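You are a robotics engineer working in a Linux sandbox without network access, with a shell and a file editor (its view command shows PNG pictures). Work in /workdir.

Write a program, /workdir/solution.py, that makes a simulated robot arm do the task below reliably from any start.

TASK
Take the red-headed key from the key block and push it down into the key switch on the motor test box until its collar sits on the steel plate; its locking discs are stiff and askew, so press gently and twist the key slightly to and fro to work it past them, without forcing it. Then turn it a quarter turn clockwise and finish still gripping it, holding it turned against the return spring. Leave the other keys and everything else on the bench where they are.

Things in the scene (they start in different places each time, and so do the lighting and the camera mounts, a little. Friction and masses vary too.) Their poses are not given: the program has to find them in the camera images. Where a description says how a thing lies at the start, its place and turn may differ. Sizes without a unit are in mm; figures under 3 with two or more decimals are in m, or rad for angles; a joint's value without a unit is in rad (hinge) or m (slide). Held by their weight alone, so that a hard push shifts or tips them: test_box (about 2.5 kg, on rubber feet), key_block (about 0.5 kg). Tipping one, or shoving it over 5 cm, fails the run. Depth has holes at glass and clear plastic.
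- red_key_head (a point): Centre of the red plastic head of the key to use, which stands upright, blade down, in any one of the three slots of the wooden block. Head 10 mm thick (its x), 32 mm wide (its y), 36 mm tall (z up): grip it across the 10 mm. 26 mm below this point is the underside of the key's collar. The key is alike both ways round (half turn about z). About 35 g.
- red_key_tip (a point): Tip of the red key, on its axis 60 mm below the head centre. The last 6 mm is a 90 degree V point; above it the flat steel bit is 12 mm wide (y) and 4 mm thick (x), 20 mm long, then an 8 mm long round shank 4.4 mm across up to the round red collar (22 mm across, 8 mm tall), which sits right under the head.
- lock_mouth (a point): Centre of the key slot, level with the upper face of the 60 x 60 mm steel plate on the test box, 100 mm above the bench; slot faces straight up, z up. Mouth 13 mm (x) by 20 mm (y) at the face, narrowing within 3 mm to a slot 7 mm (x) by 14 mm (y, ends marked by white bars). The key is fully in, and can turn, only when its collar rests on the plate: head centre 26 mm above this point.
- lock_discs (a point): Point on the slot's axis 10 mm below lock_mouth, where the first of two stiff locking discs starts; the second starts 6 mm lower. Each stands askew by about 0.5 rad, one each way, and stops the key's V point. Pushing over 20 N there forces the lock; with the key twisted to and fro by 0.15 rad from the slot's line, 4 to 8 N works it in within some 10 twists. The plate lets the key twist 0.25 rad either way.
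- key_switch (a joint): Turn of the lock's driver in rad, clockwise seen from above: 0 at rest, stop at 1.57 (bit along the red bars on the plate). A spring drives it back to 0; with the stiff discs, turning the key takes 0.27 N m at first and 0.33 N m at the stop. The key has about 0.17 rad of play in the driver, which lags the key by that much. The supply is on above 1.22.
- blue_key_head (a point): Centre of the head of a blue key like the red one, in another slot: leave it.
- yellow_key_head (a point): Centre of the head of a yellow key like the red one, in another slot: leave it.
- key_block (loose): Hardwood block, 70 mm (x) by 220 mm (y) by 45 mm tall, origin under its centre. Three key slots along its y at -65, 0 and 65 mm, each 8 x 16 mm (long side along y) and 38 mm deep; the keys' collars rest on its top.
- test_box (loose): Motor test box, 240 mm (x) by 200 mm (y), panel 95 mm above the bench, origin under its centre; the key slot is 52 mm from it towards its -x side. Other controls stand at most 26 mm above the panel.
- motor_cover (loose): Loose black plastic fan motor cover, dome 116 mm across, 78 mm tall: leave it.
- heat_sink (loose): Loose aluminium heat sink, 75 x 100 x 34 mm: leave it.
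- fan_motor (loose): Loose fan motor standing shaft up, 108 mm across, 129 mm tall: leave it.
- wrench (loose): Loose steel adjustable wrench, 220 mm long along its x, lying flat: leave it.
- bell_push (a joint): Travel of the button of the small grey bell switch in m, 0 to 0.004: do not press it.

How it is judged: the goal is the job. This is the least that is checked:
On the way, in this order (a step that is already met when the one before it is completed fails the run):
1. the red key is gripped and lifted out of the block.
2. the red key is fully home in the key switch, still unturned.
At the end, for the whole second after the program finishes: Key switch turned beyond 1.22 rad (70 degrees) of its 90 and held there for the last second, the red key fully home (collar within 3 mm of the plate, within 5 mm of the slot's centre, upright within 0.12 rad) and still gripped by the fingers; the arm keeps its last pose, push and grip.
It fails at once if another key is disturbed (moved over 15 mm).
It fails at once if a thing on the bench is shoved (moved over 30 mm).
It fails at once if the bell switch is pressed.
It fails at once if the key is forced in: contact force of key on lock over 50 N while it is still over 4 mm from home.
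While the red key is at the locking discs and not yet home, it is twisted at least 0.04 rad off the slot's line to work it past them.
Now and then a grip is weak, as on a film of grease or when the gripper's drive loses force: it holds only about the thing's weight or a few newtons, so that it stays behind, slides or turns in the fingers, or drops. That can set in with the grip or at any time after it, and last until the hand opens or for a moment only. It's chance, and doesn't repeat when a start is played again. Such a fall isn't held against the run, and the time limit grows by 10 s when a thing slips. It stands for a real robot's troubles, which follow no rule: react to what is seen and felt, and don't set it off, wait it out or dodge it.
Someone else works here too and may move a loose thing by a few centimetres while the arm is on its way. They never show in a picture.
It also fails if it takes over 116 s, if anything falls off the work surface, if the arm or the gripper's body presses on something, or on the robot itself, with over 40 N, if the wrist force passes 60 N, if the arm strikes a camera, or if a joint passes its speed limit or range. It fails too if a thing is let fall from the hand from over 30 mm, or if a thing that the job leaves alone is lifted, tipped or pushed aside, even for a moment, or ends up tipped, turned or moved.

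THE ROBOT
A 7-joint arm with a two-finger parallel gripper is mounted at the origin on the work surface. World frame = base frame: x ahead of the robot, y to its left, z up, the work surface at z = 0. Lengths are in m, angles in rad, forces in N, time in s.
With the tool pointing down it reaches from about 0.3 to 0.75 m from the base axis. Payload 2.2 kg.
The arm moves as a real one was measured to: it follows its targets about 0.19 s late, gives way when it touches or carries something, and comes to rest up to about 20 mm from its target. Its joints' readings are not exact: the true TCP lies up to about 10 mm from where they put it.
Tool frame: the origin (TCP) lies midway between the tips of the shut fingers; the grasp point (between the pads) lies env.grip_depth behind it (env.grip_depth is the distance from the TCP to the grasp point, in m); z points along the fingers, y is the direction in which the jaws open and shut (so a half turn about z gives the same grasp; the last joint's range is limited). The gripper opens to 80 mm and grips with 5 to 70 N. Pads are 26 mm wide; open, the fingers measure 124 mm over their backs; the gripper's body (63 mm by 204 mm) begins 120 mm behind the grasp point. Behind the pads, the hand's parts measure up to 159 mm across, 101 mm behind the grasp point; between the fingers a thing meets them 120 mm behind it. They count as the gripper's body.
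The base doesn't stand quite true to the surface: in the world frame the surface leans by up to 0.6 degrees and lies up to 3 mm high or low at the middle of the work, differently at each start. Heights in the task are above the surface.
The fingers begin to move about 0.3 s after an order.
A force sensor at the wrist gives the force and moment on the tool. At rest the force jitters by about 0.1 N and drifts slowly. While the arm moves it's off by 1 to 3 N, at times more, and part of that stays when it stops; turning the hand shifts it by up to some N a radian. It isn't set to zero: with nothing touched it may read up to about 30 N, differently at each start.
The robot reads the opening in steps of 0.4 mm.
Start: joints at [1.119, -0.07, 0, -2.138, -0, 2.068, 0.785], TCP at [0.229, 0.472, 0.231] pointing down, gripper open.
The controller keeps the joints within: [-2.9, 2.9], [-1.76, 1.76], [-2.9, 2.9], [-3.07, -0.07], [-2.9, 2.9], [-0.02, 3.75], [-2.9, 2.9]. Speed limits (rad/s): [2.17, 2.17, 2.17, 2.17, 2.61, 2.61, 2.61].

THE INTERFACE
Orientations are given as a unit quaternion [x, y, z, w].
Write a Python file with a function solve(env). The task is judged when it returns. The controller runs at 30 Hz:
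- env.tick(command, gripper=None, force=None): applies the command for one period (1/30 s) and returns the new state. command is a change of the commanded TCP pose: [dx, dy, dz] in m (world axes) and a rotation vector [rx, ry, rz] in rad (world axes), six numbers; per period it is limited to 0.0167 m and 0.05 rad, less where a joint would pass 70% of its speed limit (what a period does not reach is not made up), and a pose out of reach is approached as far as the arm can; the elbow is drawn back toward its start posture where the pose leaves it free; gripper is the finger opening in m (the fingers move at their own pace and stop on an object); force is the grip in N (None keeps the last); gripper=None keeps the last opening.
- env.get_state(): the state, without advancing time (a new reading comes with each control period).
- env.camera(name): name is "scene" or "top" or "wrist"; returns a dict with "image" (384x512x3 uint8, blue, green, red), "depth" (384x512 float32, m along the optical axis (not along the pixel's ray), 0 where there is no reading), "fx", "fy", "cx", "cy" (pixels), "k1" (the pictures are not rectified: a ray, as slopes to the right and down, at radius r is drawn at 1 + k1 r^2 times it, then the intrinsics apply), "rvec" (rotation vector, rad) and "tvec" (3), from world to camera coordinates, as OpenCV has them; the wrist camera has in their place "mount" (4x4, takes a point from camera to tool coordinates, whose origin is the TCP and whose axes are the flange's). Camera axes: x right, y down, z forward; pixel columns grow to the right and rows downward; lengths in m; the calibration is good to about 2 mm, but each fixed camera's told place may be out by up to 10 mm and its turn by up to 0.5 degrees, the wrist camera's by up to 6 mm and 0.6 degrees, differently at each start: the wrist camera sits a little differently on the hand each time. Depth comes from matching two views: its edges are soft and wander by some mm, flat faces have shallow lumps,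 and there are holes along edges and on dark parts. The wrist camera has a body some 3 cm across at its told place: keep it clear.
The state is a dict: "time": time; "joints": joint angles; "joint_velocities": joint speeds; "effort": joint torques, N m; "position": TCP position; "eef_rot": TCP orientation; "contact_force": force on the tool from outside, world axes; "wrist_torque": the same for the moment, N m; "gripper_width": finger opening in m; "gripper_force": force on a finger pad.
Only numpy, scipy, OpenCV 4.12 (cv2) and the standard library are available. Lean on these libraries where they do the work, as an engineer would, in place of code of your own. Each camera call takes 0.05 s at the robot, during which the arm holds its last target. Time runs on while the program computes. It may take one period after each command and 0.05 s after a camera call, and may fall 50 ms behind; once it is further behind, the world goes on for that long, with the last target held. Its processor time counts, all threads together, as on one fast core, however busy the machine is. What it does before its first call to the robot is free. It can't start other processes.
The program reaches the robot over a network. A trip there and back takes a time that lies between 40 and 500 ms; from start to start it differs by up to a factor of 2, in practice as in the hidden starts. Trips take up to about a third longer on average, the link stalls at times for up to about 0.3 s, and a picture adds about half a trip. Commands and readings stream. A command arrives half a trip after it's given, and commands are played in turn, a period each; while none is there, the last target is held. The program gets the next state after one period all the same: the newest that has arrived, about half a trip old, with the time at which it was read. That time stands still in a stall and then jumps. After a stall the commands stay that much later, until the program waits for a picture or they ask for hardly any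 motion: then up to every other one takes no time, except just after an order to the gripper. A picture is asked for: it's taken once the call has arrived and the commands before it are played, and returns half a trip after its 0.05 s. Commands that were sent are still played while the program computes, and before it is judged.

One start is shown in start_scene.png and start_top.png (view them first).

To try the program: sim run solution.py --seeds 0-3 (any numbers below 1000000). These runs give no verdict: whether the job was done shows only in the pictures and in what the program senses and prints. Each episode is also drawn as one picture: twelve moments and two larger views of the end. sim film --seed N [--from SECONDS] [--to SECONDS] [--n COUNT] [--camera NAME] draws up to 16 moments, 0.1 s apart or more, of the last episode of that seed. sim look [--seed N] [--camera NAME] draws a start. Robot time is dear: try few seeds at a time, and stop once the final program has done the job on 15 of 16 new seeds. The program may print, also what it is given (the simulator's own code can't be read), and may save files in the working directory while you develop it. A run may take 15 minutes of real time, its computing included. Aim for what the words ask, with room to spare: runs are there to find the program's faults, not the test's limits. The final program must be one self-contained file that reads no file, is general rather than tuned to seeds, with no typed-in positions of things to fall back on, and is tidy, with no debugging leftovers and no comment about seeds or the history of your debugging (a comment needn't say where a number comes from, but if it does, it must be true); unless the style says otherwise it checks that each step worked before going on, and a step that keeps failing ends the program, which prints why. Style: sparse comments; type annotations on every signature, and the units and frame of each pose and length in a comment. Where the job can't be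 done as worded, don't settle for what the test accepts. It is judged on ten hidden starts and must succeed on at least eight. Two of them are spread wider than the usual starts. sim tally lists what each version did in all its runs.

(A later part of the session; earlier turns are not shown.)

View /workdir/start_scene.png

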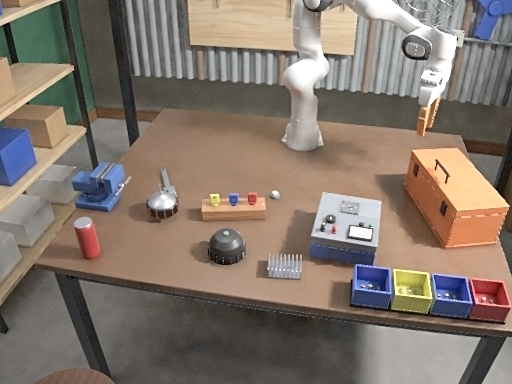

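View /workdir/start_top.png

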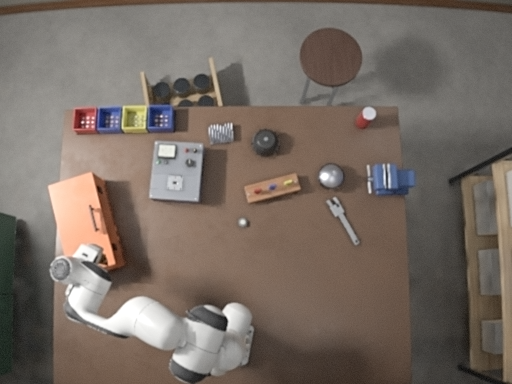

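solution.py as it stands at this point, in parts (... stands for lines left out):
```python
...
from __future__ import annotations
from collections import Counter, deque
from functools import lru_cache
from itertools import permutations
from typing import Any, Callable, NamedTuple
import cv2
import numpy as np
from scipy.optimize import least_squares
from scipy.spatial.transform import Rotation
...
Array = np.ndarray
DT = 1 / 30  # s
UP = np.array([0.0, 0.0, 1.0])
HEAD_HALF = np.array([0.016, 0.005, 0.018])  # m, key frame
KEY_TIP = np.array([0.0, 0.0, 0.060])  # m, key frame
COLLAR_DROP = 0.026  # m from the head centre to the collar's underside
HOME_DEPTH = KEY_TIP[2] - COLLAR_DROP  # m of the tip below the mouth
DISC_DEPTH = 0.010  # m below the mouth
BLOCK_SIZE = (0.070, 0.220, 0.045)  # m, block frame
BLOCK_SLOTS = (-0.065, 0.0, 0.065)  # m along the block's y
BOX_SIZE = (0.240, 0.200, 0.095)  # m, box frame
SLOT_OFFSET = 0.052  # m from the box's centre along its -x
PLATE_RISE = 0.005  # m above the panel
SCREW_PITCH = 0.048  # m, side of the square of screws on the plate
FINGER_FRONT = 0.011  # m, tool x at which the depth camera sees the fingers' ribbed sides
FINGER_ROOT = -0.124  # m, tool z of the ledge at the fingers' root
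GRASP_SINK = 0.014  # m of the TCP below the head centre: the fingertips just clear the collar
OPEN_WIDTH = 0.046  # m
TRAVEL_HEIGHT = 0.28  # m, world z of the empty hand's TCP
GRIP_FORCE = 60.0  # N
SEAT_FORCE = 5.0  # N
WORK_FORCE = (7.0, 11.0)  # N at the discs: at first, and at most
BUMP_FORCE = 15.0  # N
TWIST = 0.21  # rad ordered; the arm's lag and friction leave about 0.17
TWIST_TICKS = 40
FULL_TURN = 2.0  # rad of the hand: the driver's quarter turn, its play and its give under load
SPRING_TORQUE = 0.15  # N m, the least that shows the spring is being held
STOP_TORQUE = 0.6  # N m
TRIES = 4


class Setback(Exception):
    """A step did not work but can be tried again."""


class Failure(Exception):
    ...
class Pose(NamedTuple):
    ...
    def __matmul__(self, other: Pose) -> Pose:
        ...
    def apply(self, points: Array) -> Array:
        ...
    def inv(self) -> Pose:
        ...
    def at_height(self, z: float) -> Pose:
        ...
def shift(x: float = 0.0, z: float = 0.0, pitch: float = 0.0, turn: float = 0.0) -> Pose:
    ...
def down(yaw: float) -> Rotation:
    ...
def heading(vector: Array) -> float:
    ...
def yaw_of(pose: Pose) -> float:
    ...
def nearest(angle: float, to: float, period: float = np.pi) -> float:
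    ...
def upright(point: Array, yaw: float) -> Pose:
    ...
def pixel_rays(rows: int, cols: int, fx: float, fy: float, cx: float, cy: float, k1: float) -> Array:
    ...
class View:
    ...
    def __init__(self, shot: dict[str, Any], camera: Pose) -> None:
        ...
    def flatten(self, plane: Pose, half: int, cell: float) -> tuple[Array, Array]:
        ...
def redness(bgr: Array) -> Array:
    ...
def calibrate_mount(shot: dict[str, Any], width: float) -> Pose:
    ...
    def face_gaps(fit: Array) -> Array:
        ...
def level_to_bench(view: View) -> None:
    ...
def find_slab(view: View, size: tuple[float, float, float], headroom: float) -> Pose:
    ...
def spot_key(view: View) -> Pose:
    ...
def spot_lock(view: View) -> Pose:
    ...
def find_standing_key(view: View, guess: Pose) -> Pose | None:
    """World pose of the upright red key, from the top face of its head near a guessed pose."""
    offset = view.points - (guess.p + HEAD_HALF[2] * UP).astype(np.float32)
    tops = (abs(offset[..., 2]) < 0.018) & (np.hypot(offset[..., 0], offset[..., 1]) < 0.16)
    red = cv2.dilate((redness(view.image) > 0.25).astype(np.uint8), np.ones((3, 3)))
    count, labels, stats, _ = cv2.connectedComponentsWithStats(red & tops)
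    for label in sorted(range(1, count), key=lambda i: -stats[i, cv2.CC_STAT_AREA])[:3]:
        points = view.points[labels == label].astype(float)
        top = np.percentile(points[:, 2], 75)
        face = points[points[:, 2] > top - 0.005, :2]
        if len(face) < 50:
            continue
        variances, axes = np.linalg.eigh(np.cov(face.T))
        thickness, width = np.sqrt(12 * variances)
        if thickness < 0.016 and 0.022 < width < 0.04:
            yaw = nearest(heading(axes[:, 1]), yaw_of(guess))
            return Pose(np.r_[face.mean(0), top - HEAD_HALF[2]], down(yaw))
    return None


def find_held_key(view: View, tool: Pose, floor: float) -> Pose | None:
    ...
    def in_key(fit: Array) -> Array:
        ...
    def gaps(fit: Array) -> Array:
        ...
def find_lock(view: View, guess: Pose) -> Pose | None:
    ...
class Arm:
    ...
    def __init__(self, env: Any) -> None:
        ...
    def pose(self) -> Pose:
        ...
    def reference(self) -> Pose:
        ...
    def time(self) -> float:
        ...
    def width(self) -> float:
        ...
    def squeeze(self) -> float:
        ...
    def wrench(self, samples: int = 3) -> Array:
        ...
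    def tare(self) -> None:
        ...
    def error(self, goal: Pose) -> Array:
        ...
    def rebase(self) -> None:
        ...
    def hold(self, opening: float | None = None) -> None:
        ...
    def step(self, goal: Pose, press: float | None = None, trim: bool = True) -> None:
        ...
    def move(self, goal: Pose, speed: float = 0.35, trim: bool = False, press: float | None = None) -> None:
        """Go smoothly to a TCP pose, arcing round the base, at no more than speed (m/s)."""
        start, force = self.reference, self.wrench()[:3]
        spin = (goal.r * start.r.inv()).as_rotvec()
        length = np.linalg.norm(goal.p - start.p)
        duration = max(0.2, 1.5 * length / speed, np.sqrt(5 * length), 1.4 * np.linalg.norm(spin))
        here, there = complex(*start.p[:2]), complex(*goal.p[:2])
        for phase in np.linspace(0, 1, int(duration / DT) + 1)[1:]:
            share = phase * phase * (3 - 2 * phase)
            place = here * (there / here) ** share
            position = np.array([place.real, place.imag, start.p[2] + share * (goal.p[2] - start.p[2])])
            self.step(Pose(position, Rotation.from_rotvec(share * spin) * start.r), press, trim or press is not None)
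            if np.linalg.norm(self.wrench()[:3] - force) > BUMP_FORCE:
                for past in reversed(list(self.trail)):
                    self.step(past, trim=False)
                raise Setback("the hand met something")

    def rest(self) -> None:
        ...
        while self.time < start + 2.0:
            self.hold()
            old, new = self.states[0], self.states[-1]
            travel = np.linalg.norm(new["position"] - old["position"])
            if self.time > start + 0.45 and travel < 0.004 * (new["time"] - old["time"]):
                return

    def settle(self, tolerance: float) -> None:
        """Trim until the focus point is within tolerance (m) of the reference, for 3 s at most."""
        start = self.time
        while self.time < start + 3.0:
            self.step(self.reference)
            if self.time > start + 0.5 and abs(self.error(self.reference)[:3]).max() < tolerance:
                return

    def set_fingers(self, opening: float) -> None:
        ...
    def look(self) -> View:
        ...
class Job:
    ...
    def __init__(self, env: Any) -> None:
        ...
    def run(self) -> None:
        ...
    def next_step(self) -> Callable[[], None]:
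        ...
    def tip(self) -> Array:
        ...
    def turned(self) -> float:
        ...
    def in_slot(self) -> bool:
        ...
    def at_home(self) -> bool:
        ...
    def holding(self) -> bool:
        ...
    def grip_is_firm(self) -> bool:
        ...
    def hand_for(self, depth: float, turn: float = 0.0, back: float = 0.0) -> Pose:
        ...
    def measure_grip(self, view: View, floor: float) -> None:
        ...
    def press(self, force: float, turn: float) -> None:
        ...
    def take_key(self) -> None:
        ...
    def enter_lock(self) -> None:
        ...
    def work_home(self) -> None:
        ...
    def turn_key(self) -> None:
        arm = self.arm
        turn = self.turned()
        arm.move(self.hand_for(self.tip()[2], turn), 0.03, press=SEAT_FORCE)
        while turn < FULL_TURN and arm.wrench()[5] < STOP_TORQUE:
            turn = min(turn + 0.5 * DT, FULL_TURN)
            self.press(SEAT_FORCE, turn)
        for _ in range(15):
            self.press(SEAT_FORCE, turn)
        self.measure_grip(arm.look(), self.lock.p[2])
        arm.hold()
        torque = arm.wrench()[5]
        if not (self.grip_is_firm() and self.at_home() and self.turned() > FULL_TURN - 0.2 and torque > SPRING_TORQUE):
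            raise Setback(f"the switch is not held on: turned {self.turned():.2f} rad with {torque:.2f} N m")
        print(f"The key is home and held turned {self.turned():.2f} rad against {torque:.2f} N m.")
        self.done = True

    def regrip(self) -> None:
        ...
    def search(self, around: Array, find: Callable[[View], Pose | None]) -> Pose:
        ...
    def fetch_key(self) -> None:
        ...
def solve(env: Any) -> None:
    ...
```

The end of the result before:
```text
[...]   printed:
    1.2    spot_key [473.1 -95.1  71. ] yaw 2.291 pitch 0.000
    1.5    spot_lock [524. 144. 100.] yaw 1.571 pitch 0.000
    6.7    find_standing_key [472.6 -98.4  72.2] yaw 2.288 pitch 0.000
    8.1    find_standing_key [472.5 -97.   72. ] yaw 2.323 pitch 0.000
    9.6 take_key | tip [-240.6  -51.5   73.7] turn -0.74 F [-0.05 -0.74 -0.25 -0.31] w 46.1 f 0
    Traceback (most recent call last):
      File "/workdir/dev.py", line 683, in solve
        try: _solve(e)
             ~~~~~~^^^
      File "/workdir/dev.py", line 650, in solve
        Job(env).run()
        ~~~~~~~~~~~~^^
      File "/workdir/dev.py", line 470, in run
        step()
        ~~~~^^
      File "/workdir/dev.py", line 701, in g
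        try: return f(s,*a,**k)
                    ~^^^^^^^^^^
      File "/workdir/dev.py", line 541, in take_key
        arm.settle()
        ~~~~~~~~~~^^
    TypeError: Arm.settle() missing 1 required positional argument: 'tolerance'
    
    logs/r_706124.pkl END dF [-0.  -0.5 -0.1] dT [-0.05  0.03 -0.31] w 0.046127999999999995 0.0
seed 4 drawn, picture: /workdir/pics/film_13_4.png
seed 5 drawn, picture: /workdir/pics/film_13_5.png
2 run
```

```bash
cd /workdir; python3 - <<'E'
s=open('solution.py').read()
s=s.replace("def settle(self, tolerance: float) ->","def settle(self, tolerance: float = 0.0017) ->")
s=s.replace("""SPRING_TORQUE = 0.15  # N m, the least that shows the spring is being held
STOP_TORQUE = 0.6  # N m
""","""SPRING_TORQUE = 0.12  # N m, the least rise that shows the driver is being turned
JAM_TORQUE = 0.8  # N m, with room for the sensor's zero shifting as the wrist turns
""")
a=s.index("        turn = self.turned()\n"); b=s.index("        self.done = True")
s=s[:a]+'''        turn, peak = self.turned(), 0.0
        arm.move(self.hand_for(self.tip()[2], turn), 0.03, press=SEAT_FORCE)
        while turn < FULL_TURN and peak < JAM_TORQUE:
            turn = min(turn + 0.5 * DT, FULL_TURN)
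            self.press(SEAT_FORCE, turn)
            peak = max(peak, arm.wrench()[5])
        for _ in range(15):
            self.press(SEAT_FORCE, turn)
        self.measure_grip(arm.look(), self.lock.p[2])
        torque = arm.wrench()[5]
        sprung = peak > SPRING_TORQUE and torque > peak - 0.2
        if not (sprung and self.grip_is_firm() and self.at_home() and self.turned() > FULL_TURN - 0.2):
            raise Setback(f"the switch is not held on: turned {self.turned():.2f} rad with {torque:.2f} N m")
        print(f"The key is home and held turned {self.turned():.2f} rad against {torque:.2f} N m.")
'''+s[b:]
open('solution.py','w').write(s)
E
(cat solution.py wrap.txt; echo "_FAULTS+=[(lambda j:j.in_slot(),'weak'),(lambda j:j.at_home() and j.in_slot() and j.turned()>.7,'weak')]") > dev.py; sim run dev.py --seeds 4-5
```

```text
seed 4: ran (60.49 s, 0.82 s of it while the program computed)
  peaks (forces smoothed over 0.04 s; joint_speed as a share of its limit): {'wrist_N': 9.22, 'joint_speed': 0.53}
  printed:
    1.0    spot_key [570. 163.  71.] yaw 1.571 pitch 0.000
    1.3    spot_lock [ 464.4 -263.2  100. ] yaw 1.440 pitch 0.000
    6.0    find_standing_key [581.3 165.6  75.4] yaw 1.602 pitch 0.000
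    7.6    find_standing_key [580.5 166.1  75.5] yaw 1.606 pitch 0.000
    13.2    find_held_key [ -2.8   0.  -13.5] yaw 0.000 pitch -0.021
    13.2 take_key | tip [441.7  64.3  71.4] turn -0.16 F [-0.05 -0.26 -0.31  0.03] w 7.8 f 60
    17.4    find_held_key [ -2.7   0.  -13.6] yaw 0.000 pitch -0.004
    17.4    find_lock [ 477.  -272.6  106. ] yaw 1.466 pitch 0.000
    19.0    find_held_key [ -2.7   0.  -13.5] yaw 0.000 pitch 0.000
    19.0    find_lock [ 477.3 -272.1  106.1] yaw 1.466 pitch 0.000
    22.3 INJECT weak
    23.1 enter_lock | tip [ 0.3  0.9 15.2] turn -0.01 F [0.1  0.71 2.05 0.  ] w 9.7 f 5
    26.8    find_standing_key [ 476.8 -275.   146.4] yaw 1.756 pitch 0.000
    32.1    find_held_key [ -5.8   0.  -14.8] yaw 0.000 pitch 0.129
    32.1 regrip | tip [ 2.8 -0.5 19.3] turn -0.28 F [ 0.56 -0.05  0.24  0.  ] w 7.8 f 60
    37.3    find_held_key [ -5.7   0.  -14.8] yaw 0.000 pitch 0.120
    37.3 work_home | tip [ 1.   1.4 33.9] turn -0.02 F [ 1.06  3.56  7.86 -0.02] w 7.8 f 60
    40.6    find_standing_key [ 478.8 -267.6  132.2] yaw 1.473 pitch 0.000
    44.3    find_held_key [  0.1   0.  -14.4] yaw 0.000 pitch 0.004
    44.3 regrip | tip [ 0.2  0.4 33.9] turn 0.00 F [ 0.3  -0.04 -0.48  0.01] w 7.8 f 60
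    46.4 INJECT weak
    46.7 turn_key | tip [ 1.1  0.6 34.3] turn 0.83 F [0.24 0.68 3.58 0.26] w 11.2 f 5
    46.7 turn_key: the grip has gone weak
    50.2    find_standing_key [ 482.2 -268.8  132.1] yaw 1.111 pitch 0.000
    54.1    find_held_key [  2.2   0.  -14.6] yaw 0.000 pitch -0.050
    54.1 regrip | tip [ 0.4  0.6 33.6] turn 0.37 F [-0.53 -0.1   0.14  0.04] w 7.8 f 60
    59.0    find_held_key [  2.5   0.  -14.6] yaw 0.000 pitch -0.042
    59.0 The key is home and held turned 1.98 rad against 0.46 N m.
    59.0 turn_key | tip [ 0.5  1.5 33.9] turn 1.98 F [-0.23  1.37  4.96  0.46] w 7.8 f 60
    logs/r_017585.pkl END dF [0.2 1.5 4.8] dT [0.27 0.05 0.47] w 0.0078119999999999995 59.976993799209595
seed 5: ran (58.18 s, 0.81 s of it while the program computed)
  peaks (forces smoothed over 0.04 s; joint_speed as a share of its limit): {'wrist_N': 7.52, 'joint_speed': 0.65}
  printed:
    1.1    spot_key [473.1 -95.1  71. ] yaw 2.291 pitch 0.000
    1.5    spot_lock [524. 144. 100.] yaw 1.571 pitch 0.000
    6.6    find_standing_key [472.3 -98.5  72.3] yaw 2.276 pitch 0.000
    8.0    find_standing_key [472.7 -97.   72.1] yaw 2.324 pitch 0.000
    13.9    find_held_key [ -2.    0.  -14.1] yaw 0.000 pitch 0.023
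    13.9 take_key | tip [-240.6  -45.2   75.3] turn -0.75 F [-0.49 -0.73 -0.73 -0.32] w 7.8 f 60
    17.3    find_held_key [ -2.2   0.  -14.3] yaw 0.000 pitch -0.008
    17.3    find_lock [532.1 145.5 105.3] yaw 1.474 pitch 0.000
    19.0    find_held_key [ -1.9   0.  -14.2] yaw 0.000 pitch 0.012
    19.0    find_lock [531.9 145.5 105.2] yaw 1.474 pitch 0.000
    22.1 INJECT weak
    23.0 enter_lock | tip [-0.   0.1 16.6] turn 0.00 F [-0.58  0.18  2.04 -0.01] w 9.7 f 5
    26.9    find_standing_key [531.  154.8 144.3] yaw 1.756 pitch 0.000
    30.6    find_held_key [  6.4   0.  -13.8] yaw 0.000 pitch -0.083
    30.6 regrip | tip [-0.3 -0.6 20.8] turn -0.27 F [-0.34 -0.12  0.56 -0.  ] w 7.8 f 60
    35.9    find_held_key [  6.4   0.  -13.8] yaw 0.000 pitch -0.073
    35.9 work_home | tip [ 0.4 -1.  35.7] turn -0.01 F [-3.41  1.2   5.97  0.14] w 7.8 f 60
    39.4    find_standing_key [529.5 148.2 129.5] yaw 1.501 pitch 0.000
    43.2    find_held_key [ -0.4   0.  -14.6] yaw 0.000 pitch -0.010
    43.2 regrip | tip [ 0.3 -0.8 35.4] turn -0.02 F [-0.4   0.32 -0.21  0.01] w 10.0 f 1
    45.0    find_standing_key [529.8 149.2 129.6] yaw 1.491 pitch 0.000
    47.7    find_held_key [  0.8   0.  -15.1] yaw 0.000 pitch 0.006
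    47.7 regrip | tip [ 0.9 -0.5 35.1] turn -0.02 F [-0.67  0.1   0.1   0.  ] w 7.4 f 60
    49.9 INJECT weak
    50.1 turn_key | tip [ 0.2 -0.7 35.3] turn 0.84 F [-1.86  2.42  3.8   0.22] w 11.2 f 5
    50.1 turn_key: the grip has gone weak
    52.6    find_standing_key [534.8 150.1 130.1] yaw 1.151 pitch 0.000
    56.6    find_held_key [  2.1   0.  -14.6] yaw 0.000 pitch -0.063
    56.6 regrip | tip [-0.8 -2.  34.6] turn 0.35 F [-0.34  0.07  0.04  0.  ] w 10.0 f 1
    56.6 Stopped: regrip did not get the job on in 4 tries
    logs/r_706124.pkl END dF [-0.  -0.1  0.1] dT [-0.07 -0.    0.02] w 0.010043999999999999 1.3476323895156384
seed 4 drawn, picture: /workdir/pics/film_15_4.png
seed 5 drawn, picture: /workdir/pics/film_15_5.png
2 run
```

```bash
cd /workdir; python3 - <<'E'
s=open('solution.py').read()
s=s.replace("TRIES = 4","TRIES = 7")
s=s.replace("""        duration = max(0.2, 1.5 * length / speed, np.sqrt(5 * length), 1.4 * np.linalg.norm(spin))
        here, there = complex(*start.p[:2]), complex(*goal.p[:2])
""","""        here, there = complex(*start.p[:2]), complex(*goal.p[:2])
        swing = max(np.linalg.norm(spin), np.linalg.norm(spin - np.angle(there / here) * UP))
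        duration = max(0.2, 1.5 * length / speed, np.sqrt(5 * length), 1.3 * swing)
""")
s=s.replace("""            return Pose(np.r_[face.mean(0), top - HEAD_HALF[2]], down(yaw))""","""            centre = axes @ np.percentile(face @ axes, [3, 97], axis=0).mean(0)
            return Pose(np.r_[centre, top - HEAD_HALF[2]], down(yaw))""")
open('solution.py','w').write(s)
E
cat solution.py wrap.txt > dev.py; sim run dev.py --seeds 6-13 | grep -v drawn
```

```text
seed 6: ran (50.39 s, 0.79 s of it while the program computed)
  peaks (forces smoothed over 0.04 s; joint_speed as a share of its limit): {'wrist_N': 12.79, 'joint_speed': 0.33}
  printed:
    1.2    spot_key [ 484.8 -225.2   71. ] yaw 1.309 pitch 0.000
    1.5    spot_lock [578.4 239.2 100. ] yaw 1.702 pitch 0.000
    7.4    find_standing_key [ 486.4 -218.9   74.6] yaw 1.328 pitch 0.000
    9.3    find_standing_key [ 486.7 -217.9   74.7] yaw 1.333 pitch 0.000
    14.6    find_held_key [ -2.6   0.  -13.3] yaw 0.000 pitch 0.006
    14.6 take_key | tip [-444.1 -144.6   72. ] turn 0.37 F [-0.94  0.03 -0.57  0.11] w 7.8 f 60
    19.2    find_held_key [ -2.5   0.  -13.4] yaw 0.000 pitch -0.003
    19.2    find_lock [592.9 239.  104.9] yaw 1.647 pitch 0.000
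    21.3    find_held_key [ -2.4   0.  -13.4] yaw 0.000 pitch -0.011
    21.3    find_lock [592.  239.8 105.1] yaw 1.634 pitch 0.000
    25.2 enter_lock | tip [-0.2 -0.3 15. ] turn 0.00 F [-0.5   0.28  2.3   0.03] w 7.8 f 60
    33.1    find_held_key [ -2.2   0.  -13.4] yaw 0.000 pitch -0.011
    33.1 work_home | tip [ 1.7 -0.7 34.4] turn -0.01 F [-2.74  0.11  8.69  0.09] w 7.8 f 60
    39.0    find_held_key [ -2.4   0.  -13.5] yaw 0.000 pitch -0.020
    39.0 turn_key | tip [ 0.1 -0.  34.1] turn 2.01 F [-2.59 -1.09  8.61 -0.39] w 7.8 f 60
    39.0 turn_key: the switch is not held on: turned 2.01 rad with -0.39 N m
    40.6    find_held_key [ -2.4   0.  -13.4] yaw 0.000 pitch -0.000
    40.6 turn_key | tip [-0.3  1.  34. ] turn 2.03 F [-1.53 -1.39  6.26 -0.36] w 7.8 f 60
    40.6 turn_key: the switch is not held on: turned 2.03 rad with -0.36 N m
    42.3    find_held_key [ -2.2   0.  -13.4] yaw 0.000 pitch -0.003
    42.3 turn_key | tip [-0.2  0.9 34.2] turn 2.05 F [-1.22 -0.95  6.11 -0.33] w 7.8 f 60
    42.3 turn_key: the switch is not held on: turned 2.05 rad with -0.33 N m
    44.1    find_held_key [ -2.5   0.  -13.3] yaw 0.000 pitch -0.003
    44.1 turn_key | tip [-0.   0.5 34.3] turn 2.06 F [ 0.19 -1.25  5.59 -0.35] w 7.8 f 60
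    44.1 turn_key: the switch is not held on: turned 2.06 rad with -0.35 N m
    45.8    find_held_key [ -2.4   0.  -13.5] yaw 0.000 pitch -0.018
    45.8 turn_key | tip [ 0.3 -0.2 34.1] turn 2.08 F [ 0.43 -1.01  5.16 -0.33] w 7.8 f 60
    45.8 turn_key: the switch is not held on: turned 2.08 rad with -0.33 N m
    47.4    find_held_key [ -2.3   0.  -13.5] yaw 0.000 pitch -0.003
    47.4 turn_key | tip [-0.3  0.8 34. ] turn 2.09 F [ 0.57 -0.86  4.02 -0.33] w 7.8 f 60
    47.4 turn_key: the switch is not held on: turned 2.09 rad with -0.33 N m
    48.9    find_held_key [ -2.5   0.  -13.5] yaw 0.000 pitch -0.009
    48.9 turn_key | tip [-0.1  0.3 34.1] turn 2.10 F [-0.25 -0.28  5.37 -0.3 ] w 7.8 f 60
    48.9 turn_key: the switch is not held on: turned 2.10 rad with -0.30 N m
    48.9 Stopped: turn_key did not get the job on in 7 tries
    logs/r_289025.pkl END dF [-0.8 -0.6  4.9] dT [ 0.04  0.39 -0.08] w 0.0078119999999999995 60.0767657160759
seed 7: ran (43.65 s, 0.72 s of it while the program computed)
  peaks (forces smoothed over 0.04 s; joint_speed as a share of its limit): {'wrist_N': 12.95, 'joint_speed': 0.4}
  printed:
    1.3    spot_key [530.5  19.6  71. ] yaw 1.702 pitch 0.000
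    1.6    spot_lock [ 387.  -196.1  100. ] yaw 1.767 pitch 0.000
    6.8    find_standing_key [523.8  17.1  74.5] yaw 1.675 pitch 0.000
    8.7    find_standing_key [523.6  18.4  74.6] yaw 1.638 pitch 0.000
    15.0    find_held_key [ -2.3   0.  -14.4] yaw 0.000 pitch -0.019
    15.0 take_key | tip [182.1 181.8  72.2] turn 0.13 F [-1.3  -0.48 -0.47  0.06] w 7.8 f 60
    18.6    find_held_key [ -2.2   0.  -14.2] yaw 0.000 pitch -0.026
    18.6    find_lock [ 383.3 -204.6  102. ] yaw 1.817 pitch 0.000
    20.4    find_held_key [ -2.2   0.  -14.3] yaw 0.000 pitch -0.014
    20.4    find_lock [ 384.1 -203.4  102. ] yaw 1.817 pitch 0.000
    24.6 enter_lock | tip [-0.2  0.9 15.4] turn -0.00 F [-0.34 -0.23  2.03  0.01] w 7.8 f 60
    36.4    find_held_key [ -2.1   0.  -14.4] yaw 0.000 pitch -0.005
    36.4 work_home | tip [ 0.5  1.  34.7] turn -0.01 F [ 0.01  0.35 11.39  0.01] w 7.8 f 60
    42.2    find_held_key [ -2.3   0.  -14.3] yaw 0.000 pitch -0.021
    42.2 The key is home and held turned 1.98 rad against 0.13 N m.
    42.2 turn_key | tip [ 1.3 -0.6 34.6] turn 1.98 F [0.48 1.02 5.5  0.13] w 7.8 f 60
    logs/r_752049.pkl END dF [0.  1.2 5.2] dT [ 0.5  -0.21  0.22] w 0.0078119999999999995 60.03724157810211
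seed 8: ran (45.44 s, 0.79 s of it while the program computed)
  peaks (forces smoothed over 0.04 s; joint_speed as a share of its limit): {'wrist_N': 12.16, 'joint_speed': 0.36}; upsets: ['test_box was moved 16 mm at 19.0 s']
  printed:
    1.0    spot_key [583.7  91.1  71. ] yaw 1.505 pitch 0.000
    1.4    spot_lock [ 410.1 -290.6  100. ] yaw 1.505 pitch 0.000
    6.3    find_standing_key [585.8  95.5  73.6] yaw 1.579 pitch 0.000
    8.0    find_standing_key [584.8  97.4  73.2] yaw 1.555 pitch 0.000
    14.0    find_held_key [ -2.5   0.  -14.1] yaw 0.000 pitch -0.035
    14.0 take_key | tip [397.9 155.4  73.5] turn -0.06 F [-0.02  0.15 -0.33  0.01] w 7.8 f 60
    18.2    find_held_key [ -2.6   0.  -10.1] yaw 0.000 pitch 0.002
    18.2    find_lock [ 403.  -291.5  104.1] yaw 1.477 pitch 0.000
    19.8    find_held_key [ -3.2   0.  -10.1] yaw 0.000 pitch 0.003
    19.8    find_lock [ 412.7 -278.4  103.8] yaw 1.479 pitch 0.000
    21.3    find_held_key [ -3.   0. -10.] yaw 0.000 pitch -0.001
    21.3    find_lock [ 413.2 -277.9  103.9] yaw 1.479 pitch 0.000
    25.5 enter_lock | tip [-0.4  0.5 15.5] turn -0.00 F [-0.09 -0.16  2.1   0.01] w 7.1 f 60
    38.5    find_held_key [ -3.    0.  -10.2] yaw 0.000 pitch -0.008
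    38.5 work_home | tip [-0.2  0.7 34.9] turn -0.01 F [ 1.17 -0.8   9.42 -0.02] w 7.1 f 60
    44.0    find_held_key [ -3.1   0.  -10.1] yaw 0.000 pitch 0.002
    44.0 The key is home and held turned 1.98 rad against 0.32 N m.
    44.0 turn_key | tip [ 0.3  1.  34.8] turn 1.98 F [ 0.8  -0.59  5.04  0.32] w 7.1 f 60
    logs/r_816920.pkl END dF [ 0.8 -0.2  4.5] dT [-0.25 -0.34  0.32] w 0.007068 60.30178293585777
seed 9: ran (39.88 s, 0.77 s of it while the program computed)
  peaks (forces smoothed over 0.04 s; joint_speed as a share of its limit): {'wrist_N': 12.38, 'joint_speed': 0.33}; upsets: ['test_box was moved 22 mm at 18.1 s']
  printed:
    0.9    spot_key [618.7 369.8  71. ] yaw 1.374 pitch 0.000
    1.2    spot_lock [ 490.8 -280.7  100. ] yaw 1.898 pitch 0.000
    5.5    find_standing_key [613.4 357.8  70.3] yaw 1.370 pitch 0.000
    7.0    find_standing_key [612.8 358.8  70.4] yaw 1.419 pitch 0.000
    12.5    find_held_key [ -1.6   0.  -14.4] yaw 0.000 pitch -0.012
    12.5 take_key | tip [565.5 326.6  76.1] turn 0.49 F [-0.85 -0.67 -0.84 -0.03] w 7.8 f 60
    17.4    find_held_key [ -1.7   0.  -14.6] yaw 0.000 pitch -0.033
    17.4    find_lock [ 480.3 -288.   102.6] yaw 1.841 pitch 0.000
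    19.1    find_held_key [ -1.6   0.  -14.6] yaw 0.000 pitch -0.014
    19.1    find_lock [ 462.2 -297.9  102.7] yaw 1.849 pitch 0.000
    20.6    find_held_key [ -1.2   0.  -14.4] yaw 0.000 pitch 0.006
    20.6    find_lock [ 462.4 -297.6  102.5] yaw 1.859 pitch 0.000
    25.1 enter_lock | tip [-0.4  1.4 15.3] turn 0.01 F [-0.47  0.49  2.05  0.01] w 7.8 f 60
    32.8    find_held_key [ -1.5   0.  -14.6] yaw 0.000 pitch -0.011
    32.8 work_home | tip [-1.7  1.  34. ] turn -0.01 F [ 0.34  2.73 10.72  0.02] w 7.8 f 60
    38.4    find_held_key [ -1.6   0.  -14.5] yaw 0.000 pitch -0.001
    38.4 The key is home and held turned 1.97 rad against 0.51 N m.
    38.4 turn_key | tip [-0.4  0.6 33.9] turn 1.97 F [ 1.76 -1.37  4.7   0.51] w 7.8 f 60
    logs/r_405551.pkl END dF [ 1.7 -1.1  3.8] dT [-0.45 -0.48  0.43] w 0.0078119999999999995 60.04885286092758
seed 10: ran (44.42 s, 0.83 s of it while the program computed)
  peaks (forces smoothed over 0.04 s; joint_speed as a share of its limit): {'wrist_N': 10.17, 'joint_speed': 0.46}
  printed:
    0.9    spot_key [670.7 181.7  71. ] yaw 2.029 pitch 0.000
    1.4    spot_lock [573.8 -58.5 100. ] yaw 1.309 pitch 0.000
    6.7    find_standing_key [678.  170.3  74.9] yaw 2.091 pitch 0.000
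    8.2    find_standing_key [677.7 171.9  75.1] yaw 2.094 pitch 0.000
    13.8    find_held_key [ -1.1   0.  -14.2] yaw 0.000 pitch -0.009
    13.8 take_key | tip [251.7  48.3  71. ] turn -0.79 F [-0.38 -0.55 -0.6   0.24] w 7.8 f 60
    17.3    find_held_key [ -1.2   0.  -14.3] yaw 0.000 pitch 0.005
    17.3    find_lock [583.1 -70.5 104.2] yaw 1.299 pitch 0.000
    19.0    find_held_key [ -1.3   0.  -14.3] yaw 0.000 pitch -0.006
    19.0    find_lock [582.9 -69.4 104.3] yaw 1.299 pitch 0.000
    22.9 enter_lock | tip [-0.1 -0.4 15.7] turn 0.00 F [-0.68  0.05  2.02  0.01] w 7.8 f 60
    27.9    find_held_key [ -1.2   0.  -14.3] yaw 0.000 pitch 0.002
    27.9 work_home | tip [ 1.5 -0.1 34.6] turn -0.00 F [-1.64  1.11  7.57  0.03] w 7.8 f 60
    33.6    find_held_key [ -1.6   0.  -14.4] yaw 0.000 pitch 0.001
    33.6 turn_key | tip [-0.2  0.3 34.5] turn 1.99 F [-1.25  0.95  7.28 -0.65] w 7.8 f 60
    33.6 turn_key: the switch is not held on: turned 1.99 rad with -0.65 N m
    35.2    find_held_key [ -1.3   0.  -14.3] yaw 0.000 pitch -0.019
    35.2 turn_key | tip [ 0.2 -0.5 34.5] turn 1.99 F [-0.95  0.48  6.34 -0.64] w 7.8 f 60
    35.2 turn_key: the switch is not held on: turned 1.99 rad with -0.64 N m
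    36.7    find_held_key [ -1.4   0.  -14.4] yaw 0.000 pitch -0.000
    36.7 turn_key | tip [-0.3  0.4 34.4] turn 1.99 F [ 0.25  0.76  6.11 -0.66] w 7.8 f 60
    36.7 turn_key: the switch is not held on: turned 1.99 rad with -0.66 N m
    38.3    find_held_key [ -1.3   0.  -14.2] yaw 0.000 pitch -0.004
    38.3 turn_key | tip [-0.3  0.4 34.5] turn 1.99 F [-0.39  1.49  4.7  -0.67] w 7.8 f 60
    38.3 turn_key: the switch is not held on: turned 1.99 rad with -0.67 N m
    39.9    find_held_key [ -1.5   0.  -14.3] yaw 0.000 pitch -0.002
    39.9 turn_key | tip [-0.2  0.3 34.5] turn 1.99 F [-0.88  1.13  5.37 -0.67] w 7.8 f 60
    39.9 turn_key: the switch is not held on: turned 1.99 rad with -0.67 N m
    41.4    find_held_key [ -1.4   0.  -14.3] yaw 0.000 pitch -0.004
    41.4 turn_key | tip [-0.1  0.2 34.5] turn 1.99 F [-1.05  0.93  5.33 -0.67] w 7.8 f 60
    41.4 turn_key: the switch is not held on: turned 1.99 rad with -0.67 N m
    43.0    find_held_key [ -1.5   0.  -14.4] yaw 0.000 pitch -0.030
    43.0 turn_key | tip [ 0.6 -1.2 34.4] turn 2.00 F [-0.96  0.56  5.36 -0.66] w 7.8 f 60
    43.0 turn_key: the switch is not held on: turned 2.00 rad with -0.66 N m
    43.0 Stopped: turn_key did not get the job on in 7 tries
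    logs/r_909134.pkl END dF [-1.4  0.3  4.7] dT [ 0.33  0.88 -0.6 ] w 0.0078119999999999995 60.05253195762634
seed 11: ran (43.4 s, 0.77 s of it while the program computed)
  peaks (forces smoothed over 0.04 s; joint_speed as a share of its limit): {'wrist_N': 9.42, 'joint_speed': 0.43}
  printed:
    1.3    spot_key [448.7 169.7  71. ] yaw 2.029 pitch 0.000
    1.6    spot_lock [ 382.8 -352.7  100. ] yaw 1.898 pitch 0.000
    6.8    find_standing_key [467.6 172.6  69.2] yaw 1.957 pitch 0.000
    8.8    find_standing_key [467.2 174.3  69. ] yaw 1.987 pitch 0.000
    14.1    find_held_key [ -1.8   0.  -13.9] yaw 0.000 pitch -0.009
    14.1 take_key | tip [471.5 255.9  77.4] turn -0.08 F [-0.58 -0.46 -0.25 -0.06] w 7.8 f 60
    18.9    find_held_key [ -2.    0.  -13.9] yaw 0.000 pitch -0.010
    18.9    find_lock [ 393.6 -356.6  100.7] yaw 1.859 pitch 0.000
    20.9    find_held_key [ -1.8   0.  -13.9] yaw 0.000 pitch -0.036
    20.9    find_lock [ 394.5 -356.3  100.6] yaw 1.859 pitch 0.000
    25.6 enter_lock | tip [-0.9  0.3 15. ] turn -0.00 F [-0.46 -0.36  2.04  0.01] w 7.8 f 60
    36.0    find_held_key [ -1.6   0.  -13.9] yaw 0.000 pitch -0.005
    36.0 work_home | tip [ 1.3  1.3 34.8] turn -0.01 F [-0.03 -0.25  9.4  -0.05] w 7.8 f 60
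    41.9    find_held_key [ -1.9   0.  -13.9] yaw 0.000 pitch -0.013
    41.9 The key is home and held turned 1.99 rad against 0.36 N m.
    41.9 turn_key | tip [-0.6  1.8 34.6] turn 1.99 F [2.83 0.8  4.9  0.36] w 7.8 f 60
    logs/r_319650.pkl END dF [3.1 0.9 4.5] dT [ 0.22 -1.04  0.3 ] w 0.0078119999999999995 60.05349397659302
seed 12: ran (53.23 s, 0.72 s of it while the program computed)
  peaks (forces smoothed over 0.04 s; joint_speed as a share of its limit): {'wrist_N': 11.88, 'joint_speed': 0.45}
  printed:
    1.1    spot_key [567.6 194.4  71. ] yaw 2.225 pitch 0.000
    1.4    spot_lock [ 501.  -229.9  100. ] yaw 1.374 pitch 0.000
    6.7    find_standing_key [567.4 183.9  72.7] yaw 2.198 pitch 0.000
    8.4    find_standing_key [567.2 184.8  72.6] yaw 2.215 pitch 0.000
    14.4    find_held_key [ -1.5   0.  -14.7] yaw 0.000 pitch -0.027
    14.4 take_key | tip [422.3  -8.4  74. ] turn -0.83 F [-0.96  0.03 -0.14  0.03] w 7.8 f 60
    18.4    find_held_key [ -1.5   0.  -14.7] yaw 0.000 pitch -0.023
    18.4    find_lock [ 500.2 -248.6  103.5] yaw 1.372 pitch 0.000
    19.9    find_held_key [ -1.3   0.  -14.7] yaw 0.000 pitch -0.018
    19.9    find_lock [ 500.6 -248.1  103.6] yaw 1.372 pitch 0.000
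    21.4    find_held_key [ -1.5   0.  -14.7] yaw 0.000 pitch -0.019
    21.4    find_lock [ 500.4 -247.8  103.7] yaw 1.361 pitch 0.000
    25.0 enter_lock | tip [ 0.1  0.7 14.5] turn 0.00 F [-0.12  0.42  2.03 -0.  ] w 7.8 f 60
    36.9    find_held_key [ -1.3   0.  -14.7] yaw 0.000 pitch -0.013
    36.9 work_home | tip [ 0.8 -0.1 34.2] turn -0.01 F [-0.02  0.72  7.72 -0.03] w 7.8 f 60
    41.8    find_held_key [ -1.3   0.  -14.8] yaw 0.000 pitch -0.006
    41.8 turn_key | tip [-0.2  1.4 33.8] turn 1.60 F [-0.24  1.43  7.35  0.96] w 7.8 f 60
    41.8 turn_key: the switch is not held on: turned 1.60 rad with 0.96 N m
    43.5    find_held_key [ -1.7   0.  -14.8] yaw 0.000 pitch -0.016
    43.5 turn_key | tip [-0.1  0.5 33.8] turn 1.60 F [-0.36  1.28  7.16  0.96] w 7.8 f 60
    43.5 turn_key: the switch is not held on: turned 1.60 rad with 0.96 N m
    45.1    find_held_key [ -1.5   0.  -14.9] yaw 0.000 pitch -0.032
    45.1 turn_key | tip [-0.  -0.3 33.7] turn 1.60 F [0.13 0.72 5.07 0.96] w 7.8 f 60
    45.1 turn_key: the switch is not held on: turned 1.60 rad with 0.96 N m
    46.8    find_held_key [ -1.5   0.  -14.9] yaw 0.000 pitch -0.022
    46.8 turn_key | tip [ 0.1  0.7 33.7] turn 1.60 F [0.27 0.38 5.37 0.93] w 7.8 f 60
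    46.8 turn_key: the switch is not held on: turned 1.60 rad with 0.93 N m
    48.5    find_held_key [ -1.5   0.  -14.7] yaw 0.000 pitch -0.029
    48.5 turn_key | tip [ 0.1  0.3 33.9] turn 1.61 F [0.01 0.03 5.53 0.94] w 7.8 f 60
    48.5 turn_key: the switch is not held on: turned 1.61 rad with 0.94 N m
    50.1    find_held_key [ -1.6   0.  -14.9] yaw 0.000 pitch -0.028
    50.1 turn_key | tip [ 0.1  0.2 33.7] turn 1.61 F [0.21 0.33 4.97 0.94] w 7.8 f 60
    50.1 turn_key: the switch is not held on: turned 1.61 rad with 0.94 N m
    51.8    find_held_key [ -1.5   0.  -14.8] yaw 0.000 pitch -0.022
    51.8 turn_key | tip [ 0.1  0.7 33.8] turn 1.62 F [-0.09 -0.16  4.88  0.95] w 7.8 f 60
    51.8 turn_key: the switch is not held on: turned 1.62 rad with 0.95 N m
    51.8 Stopped: turn_key did not get the job on in 7 tries
    logs/r_932566.pkl END dF [-0.3 -0.3  4.5] dT [-0.33  0.15  0.89] w 0.0078119999999999995 60.06379634141922
seed 13: ran (53.15 s, 0.8 s of it while the program computed)
  peaks (forces smoothed over 0.04 s; joint_speed as a share of its limit): {'wrist_N': 12.28, 'joint_speed': 0.4}; upsets: ['test_box was moved 32 mm at 18.0 s']
  printed:
    1.0    spot_key [ 570. -204.   71.] yaw 1.833 pitch 0.000
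    1.4    spot_lock [538.8 151.3 100. ] yaw 1.898 pitch 0.000
    7.6    find_standing_key [ 555.9 -219.1   72.3] yaw 1.890 pitch 0.000
    9.4    find_standing_key [ 556.3 -218.4   72.1] yaw 1.879 pitch 0.000
    15.7    find_held_key [ -1.5   0.  -15.3] yaw 0.000 pitch 0.016
    15.7 take_key | tip [-361.   -95.9   75. ] turn 0.01 F [-0.3   0.76 -0.59  0.51] w 7.8 f 60
    19.4    find_held_key [ -1.6   0.  -15.2] yaw 0.000 pitch 0.020
    19.4    find_lock [512.2 112.  103. ] yaw 1.869 pitch 0.000
    21.1    find_held_key [ -1.8   0.  -15.4] yaw 0.000 pitch -0.012
    21.1    find_lock [512.2 112.  103. ] yaw 1.869 pitch 0.000
    26.4 enter_lock | tip [-0.2  0.4 15.2] turn 0.01 F [-0.41  0.11  2.16 -0.  ] w 7.8 f 60
    36.7    find_held_key [ -1.6   0.  -15.5] yaw 0.000 pitch 0.002
    36.7 work_home | tip [ 0.9 -0.3 34.5] turn -0.02 F [1.81 0.81 7.29 0.03] w 7.8 f 60
    42.5    find_held_key [ -1.8   0.  -15.5] yaw 0.000 pitch -0.011
    42.5 turn_key | tip [ 0.7 -0.5 34.4] turn 1.98 F [-0.58  0.85  7.27 -0.44] w 7.8 f 60
    42.5 turn_key: the switch is not held on: turned 1.98 rad with -0.44 N m
    44.1    find_held_key [ -1.8   0.  -15.4] yaw 0.000 pitch 0.002
    44.1 turn_key | tip [ 0.3  0.2 34.4] turn 1.99 F [-0.52  1.8   6.6  -0.45] w 7.8 f 60
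    44.1 turn_key: the switch is not held on: turned 1.99 rad with -0.45 N m
    45.6    find_held_key [ -1.6   0.  -15.4] yaw 0.000 pitch 0.010
    45.6 turn_key | tip [ 0.   0.9 34.3] turn 1.99 F [-0.08  1.28  4.38 -0.45] w 7.8 f 60
    45.6 turn_key: the switch is not held on: turned 1.99 rad with -0.45 N m
    47.1    find_held_key [ -1.7   0.  -15.4] yaw 0.000 pitch 0.016
    47.1 turn_key | tip [-0.1  1.  34.4] turn 1.99 F [ 0.6   1.28  4.44 -0.46] w 7.8 f 60
    47.1 turn_key: the switch is not held on: turned 1.99 rad with -0.46 N m
    48.6    find_held_key [ -1.9   0.  -15.4] yaw 0.000 pitch 0.005
    48.6 turn_key | tip [ 0.2 -0.  34.4] turn 1.99 F [ 0.28  0.99  5.03 -0.46] w 7.8 f 60
    48.6 turn_key: the switch is not held on: turned 1.99 rad with -0.46 N m
    50.2    find_held_key [ -1.7   0.  -15.4] yaw 0.000 pitch 0.002
    50.2 turn_key | tip [ 0.2  0.  34.4] turn 1.99 F [ 0.19  0.72  5.12 -0.46] w 7.8 f 60
    50.2 turn_key: the switch is not held on: turned 1.99 rad with -0.46 N m
    51.7    find_held_key [ -1.6   0.  -15.5] yaw 0.000 pitch 0.006
    51.7 turn_key | tip [ 0.1  0.3 34.3] turn 1.99 F [ 0.07  0.85  5.1  -0.46] w 7.8 f 60
    51.7 turn_key: the switch is not held on: turned 1.99 rad with -0.46 N m
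    51.7 Stopped: turn_key did not get the job on in 7 tries
    logs/r_806372.pkl END dF [0.7 0.4 4.6] dT [0.24 0.01 0.03] w 0.0078119999999999995 60.06625056266785
8 run
```

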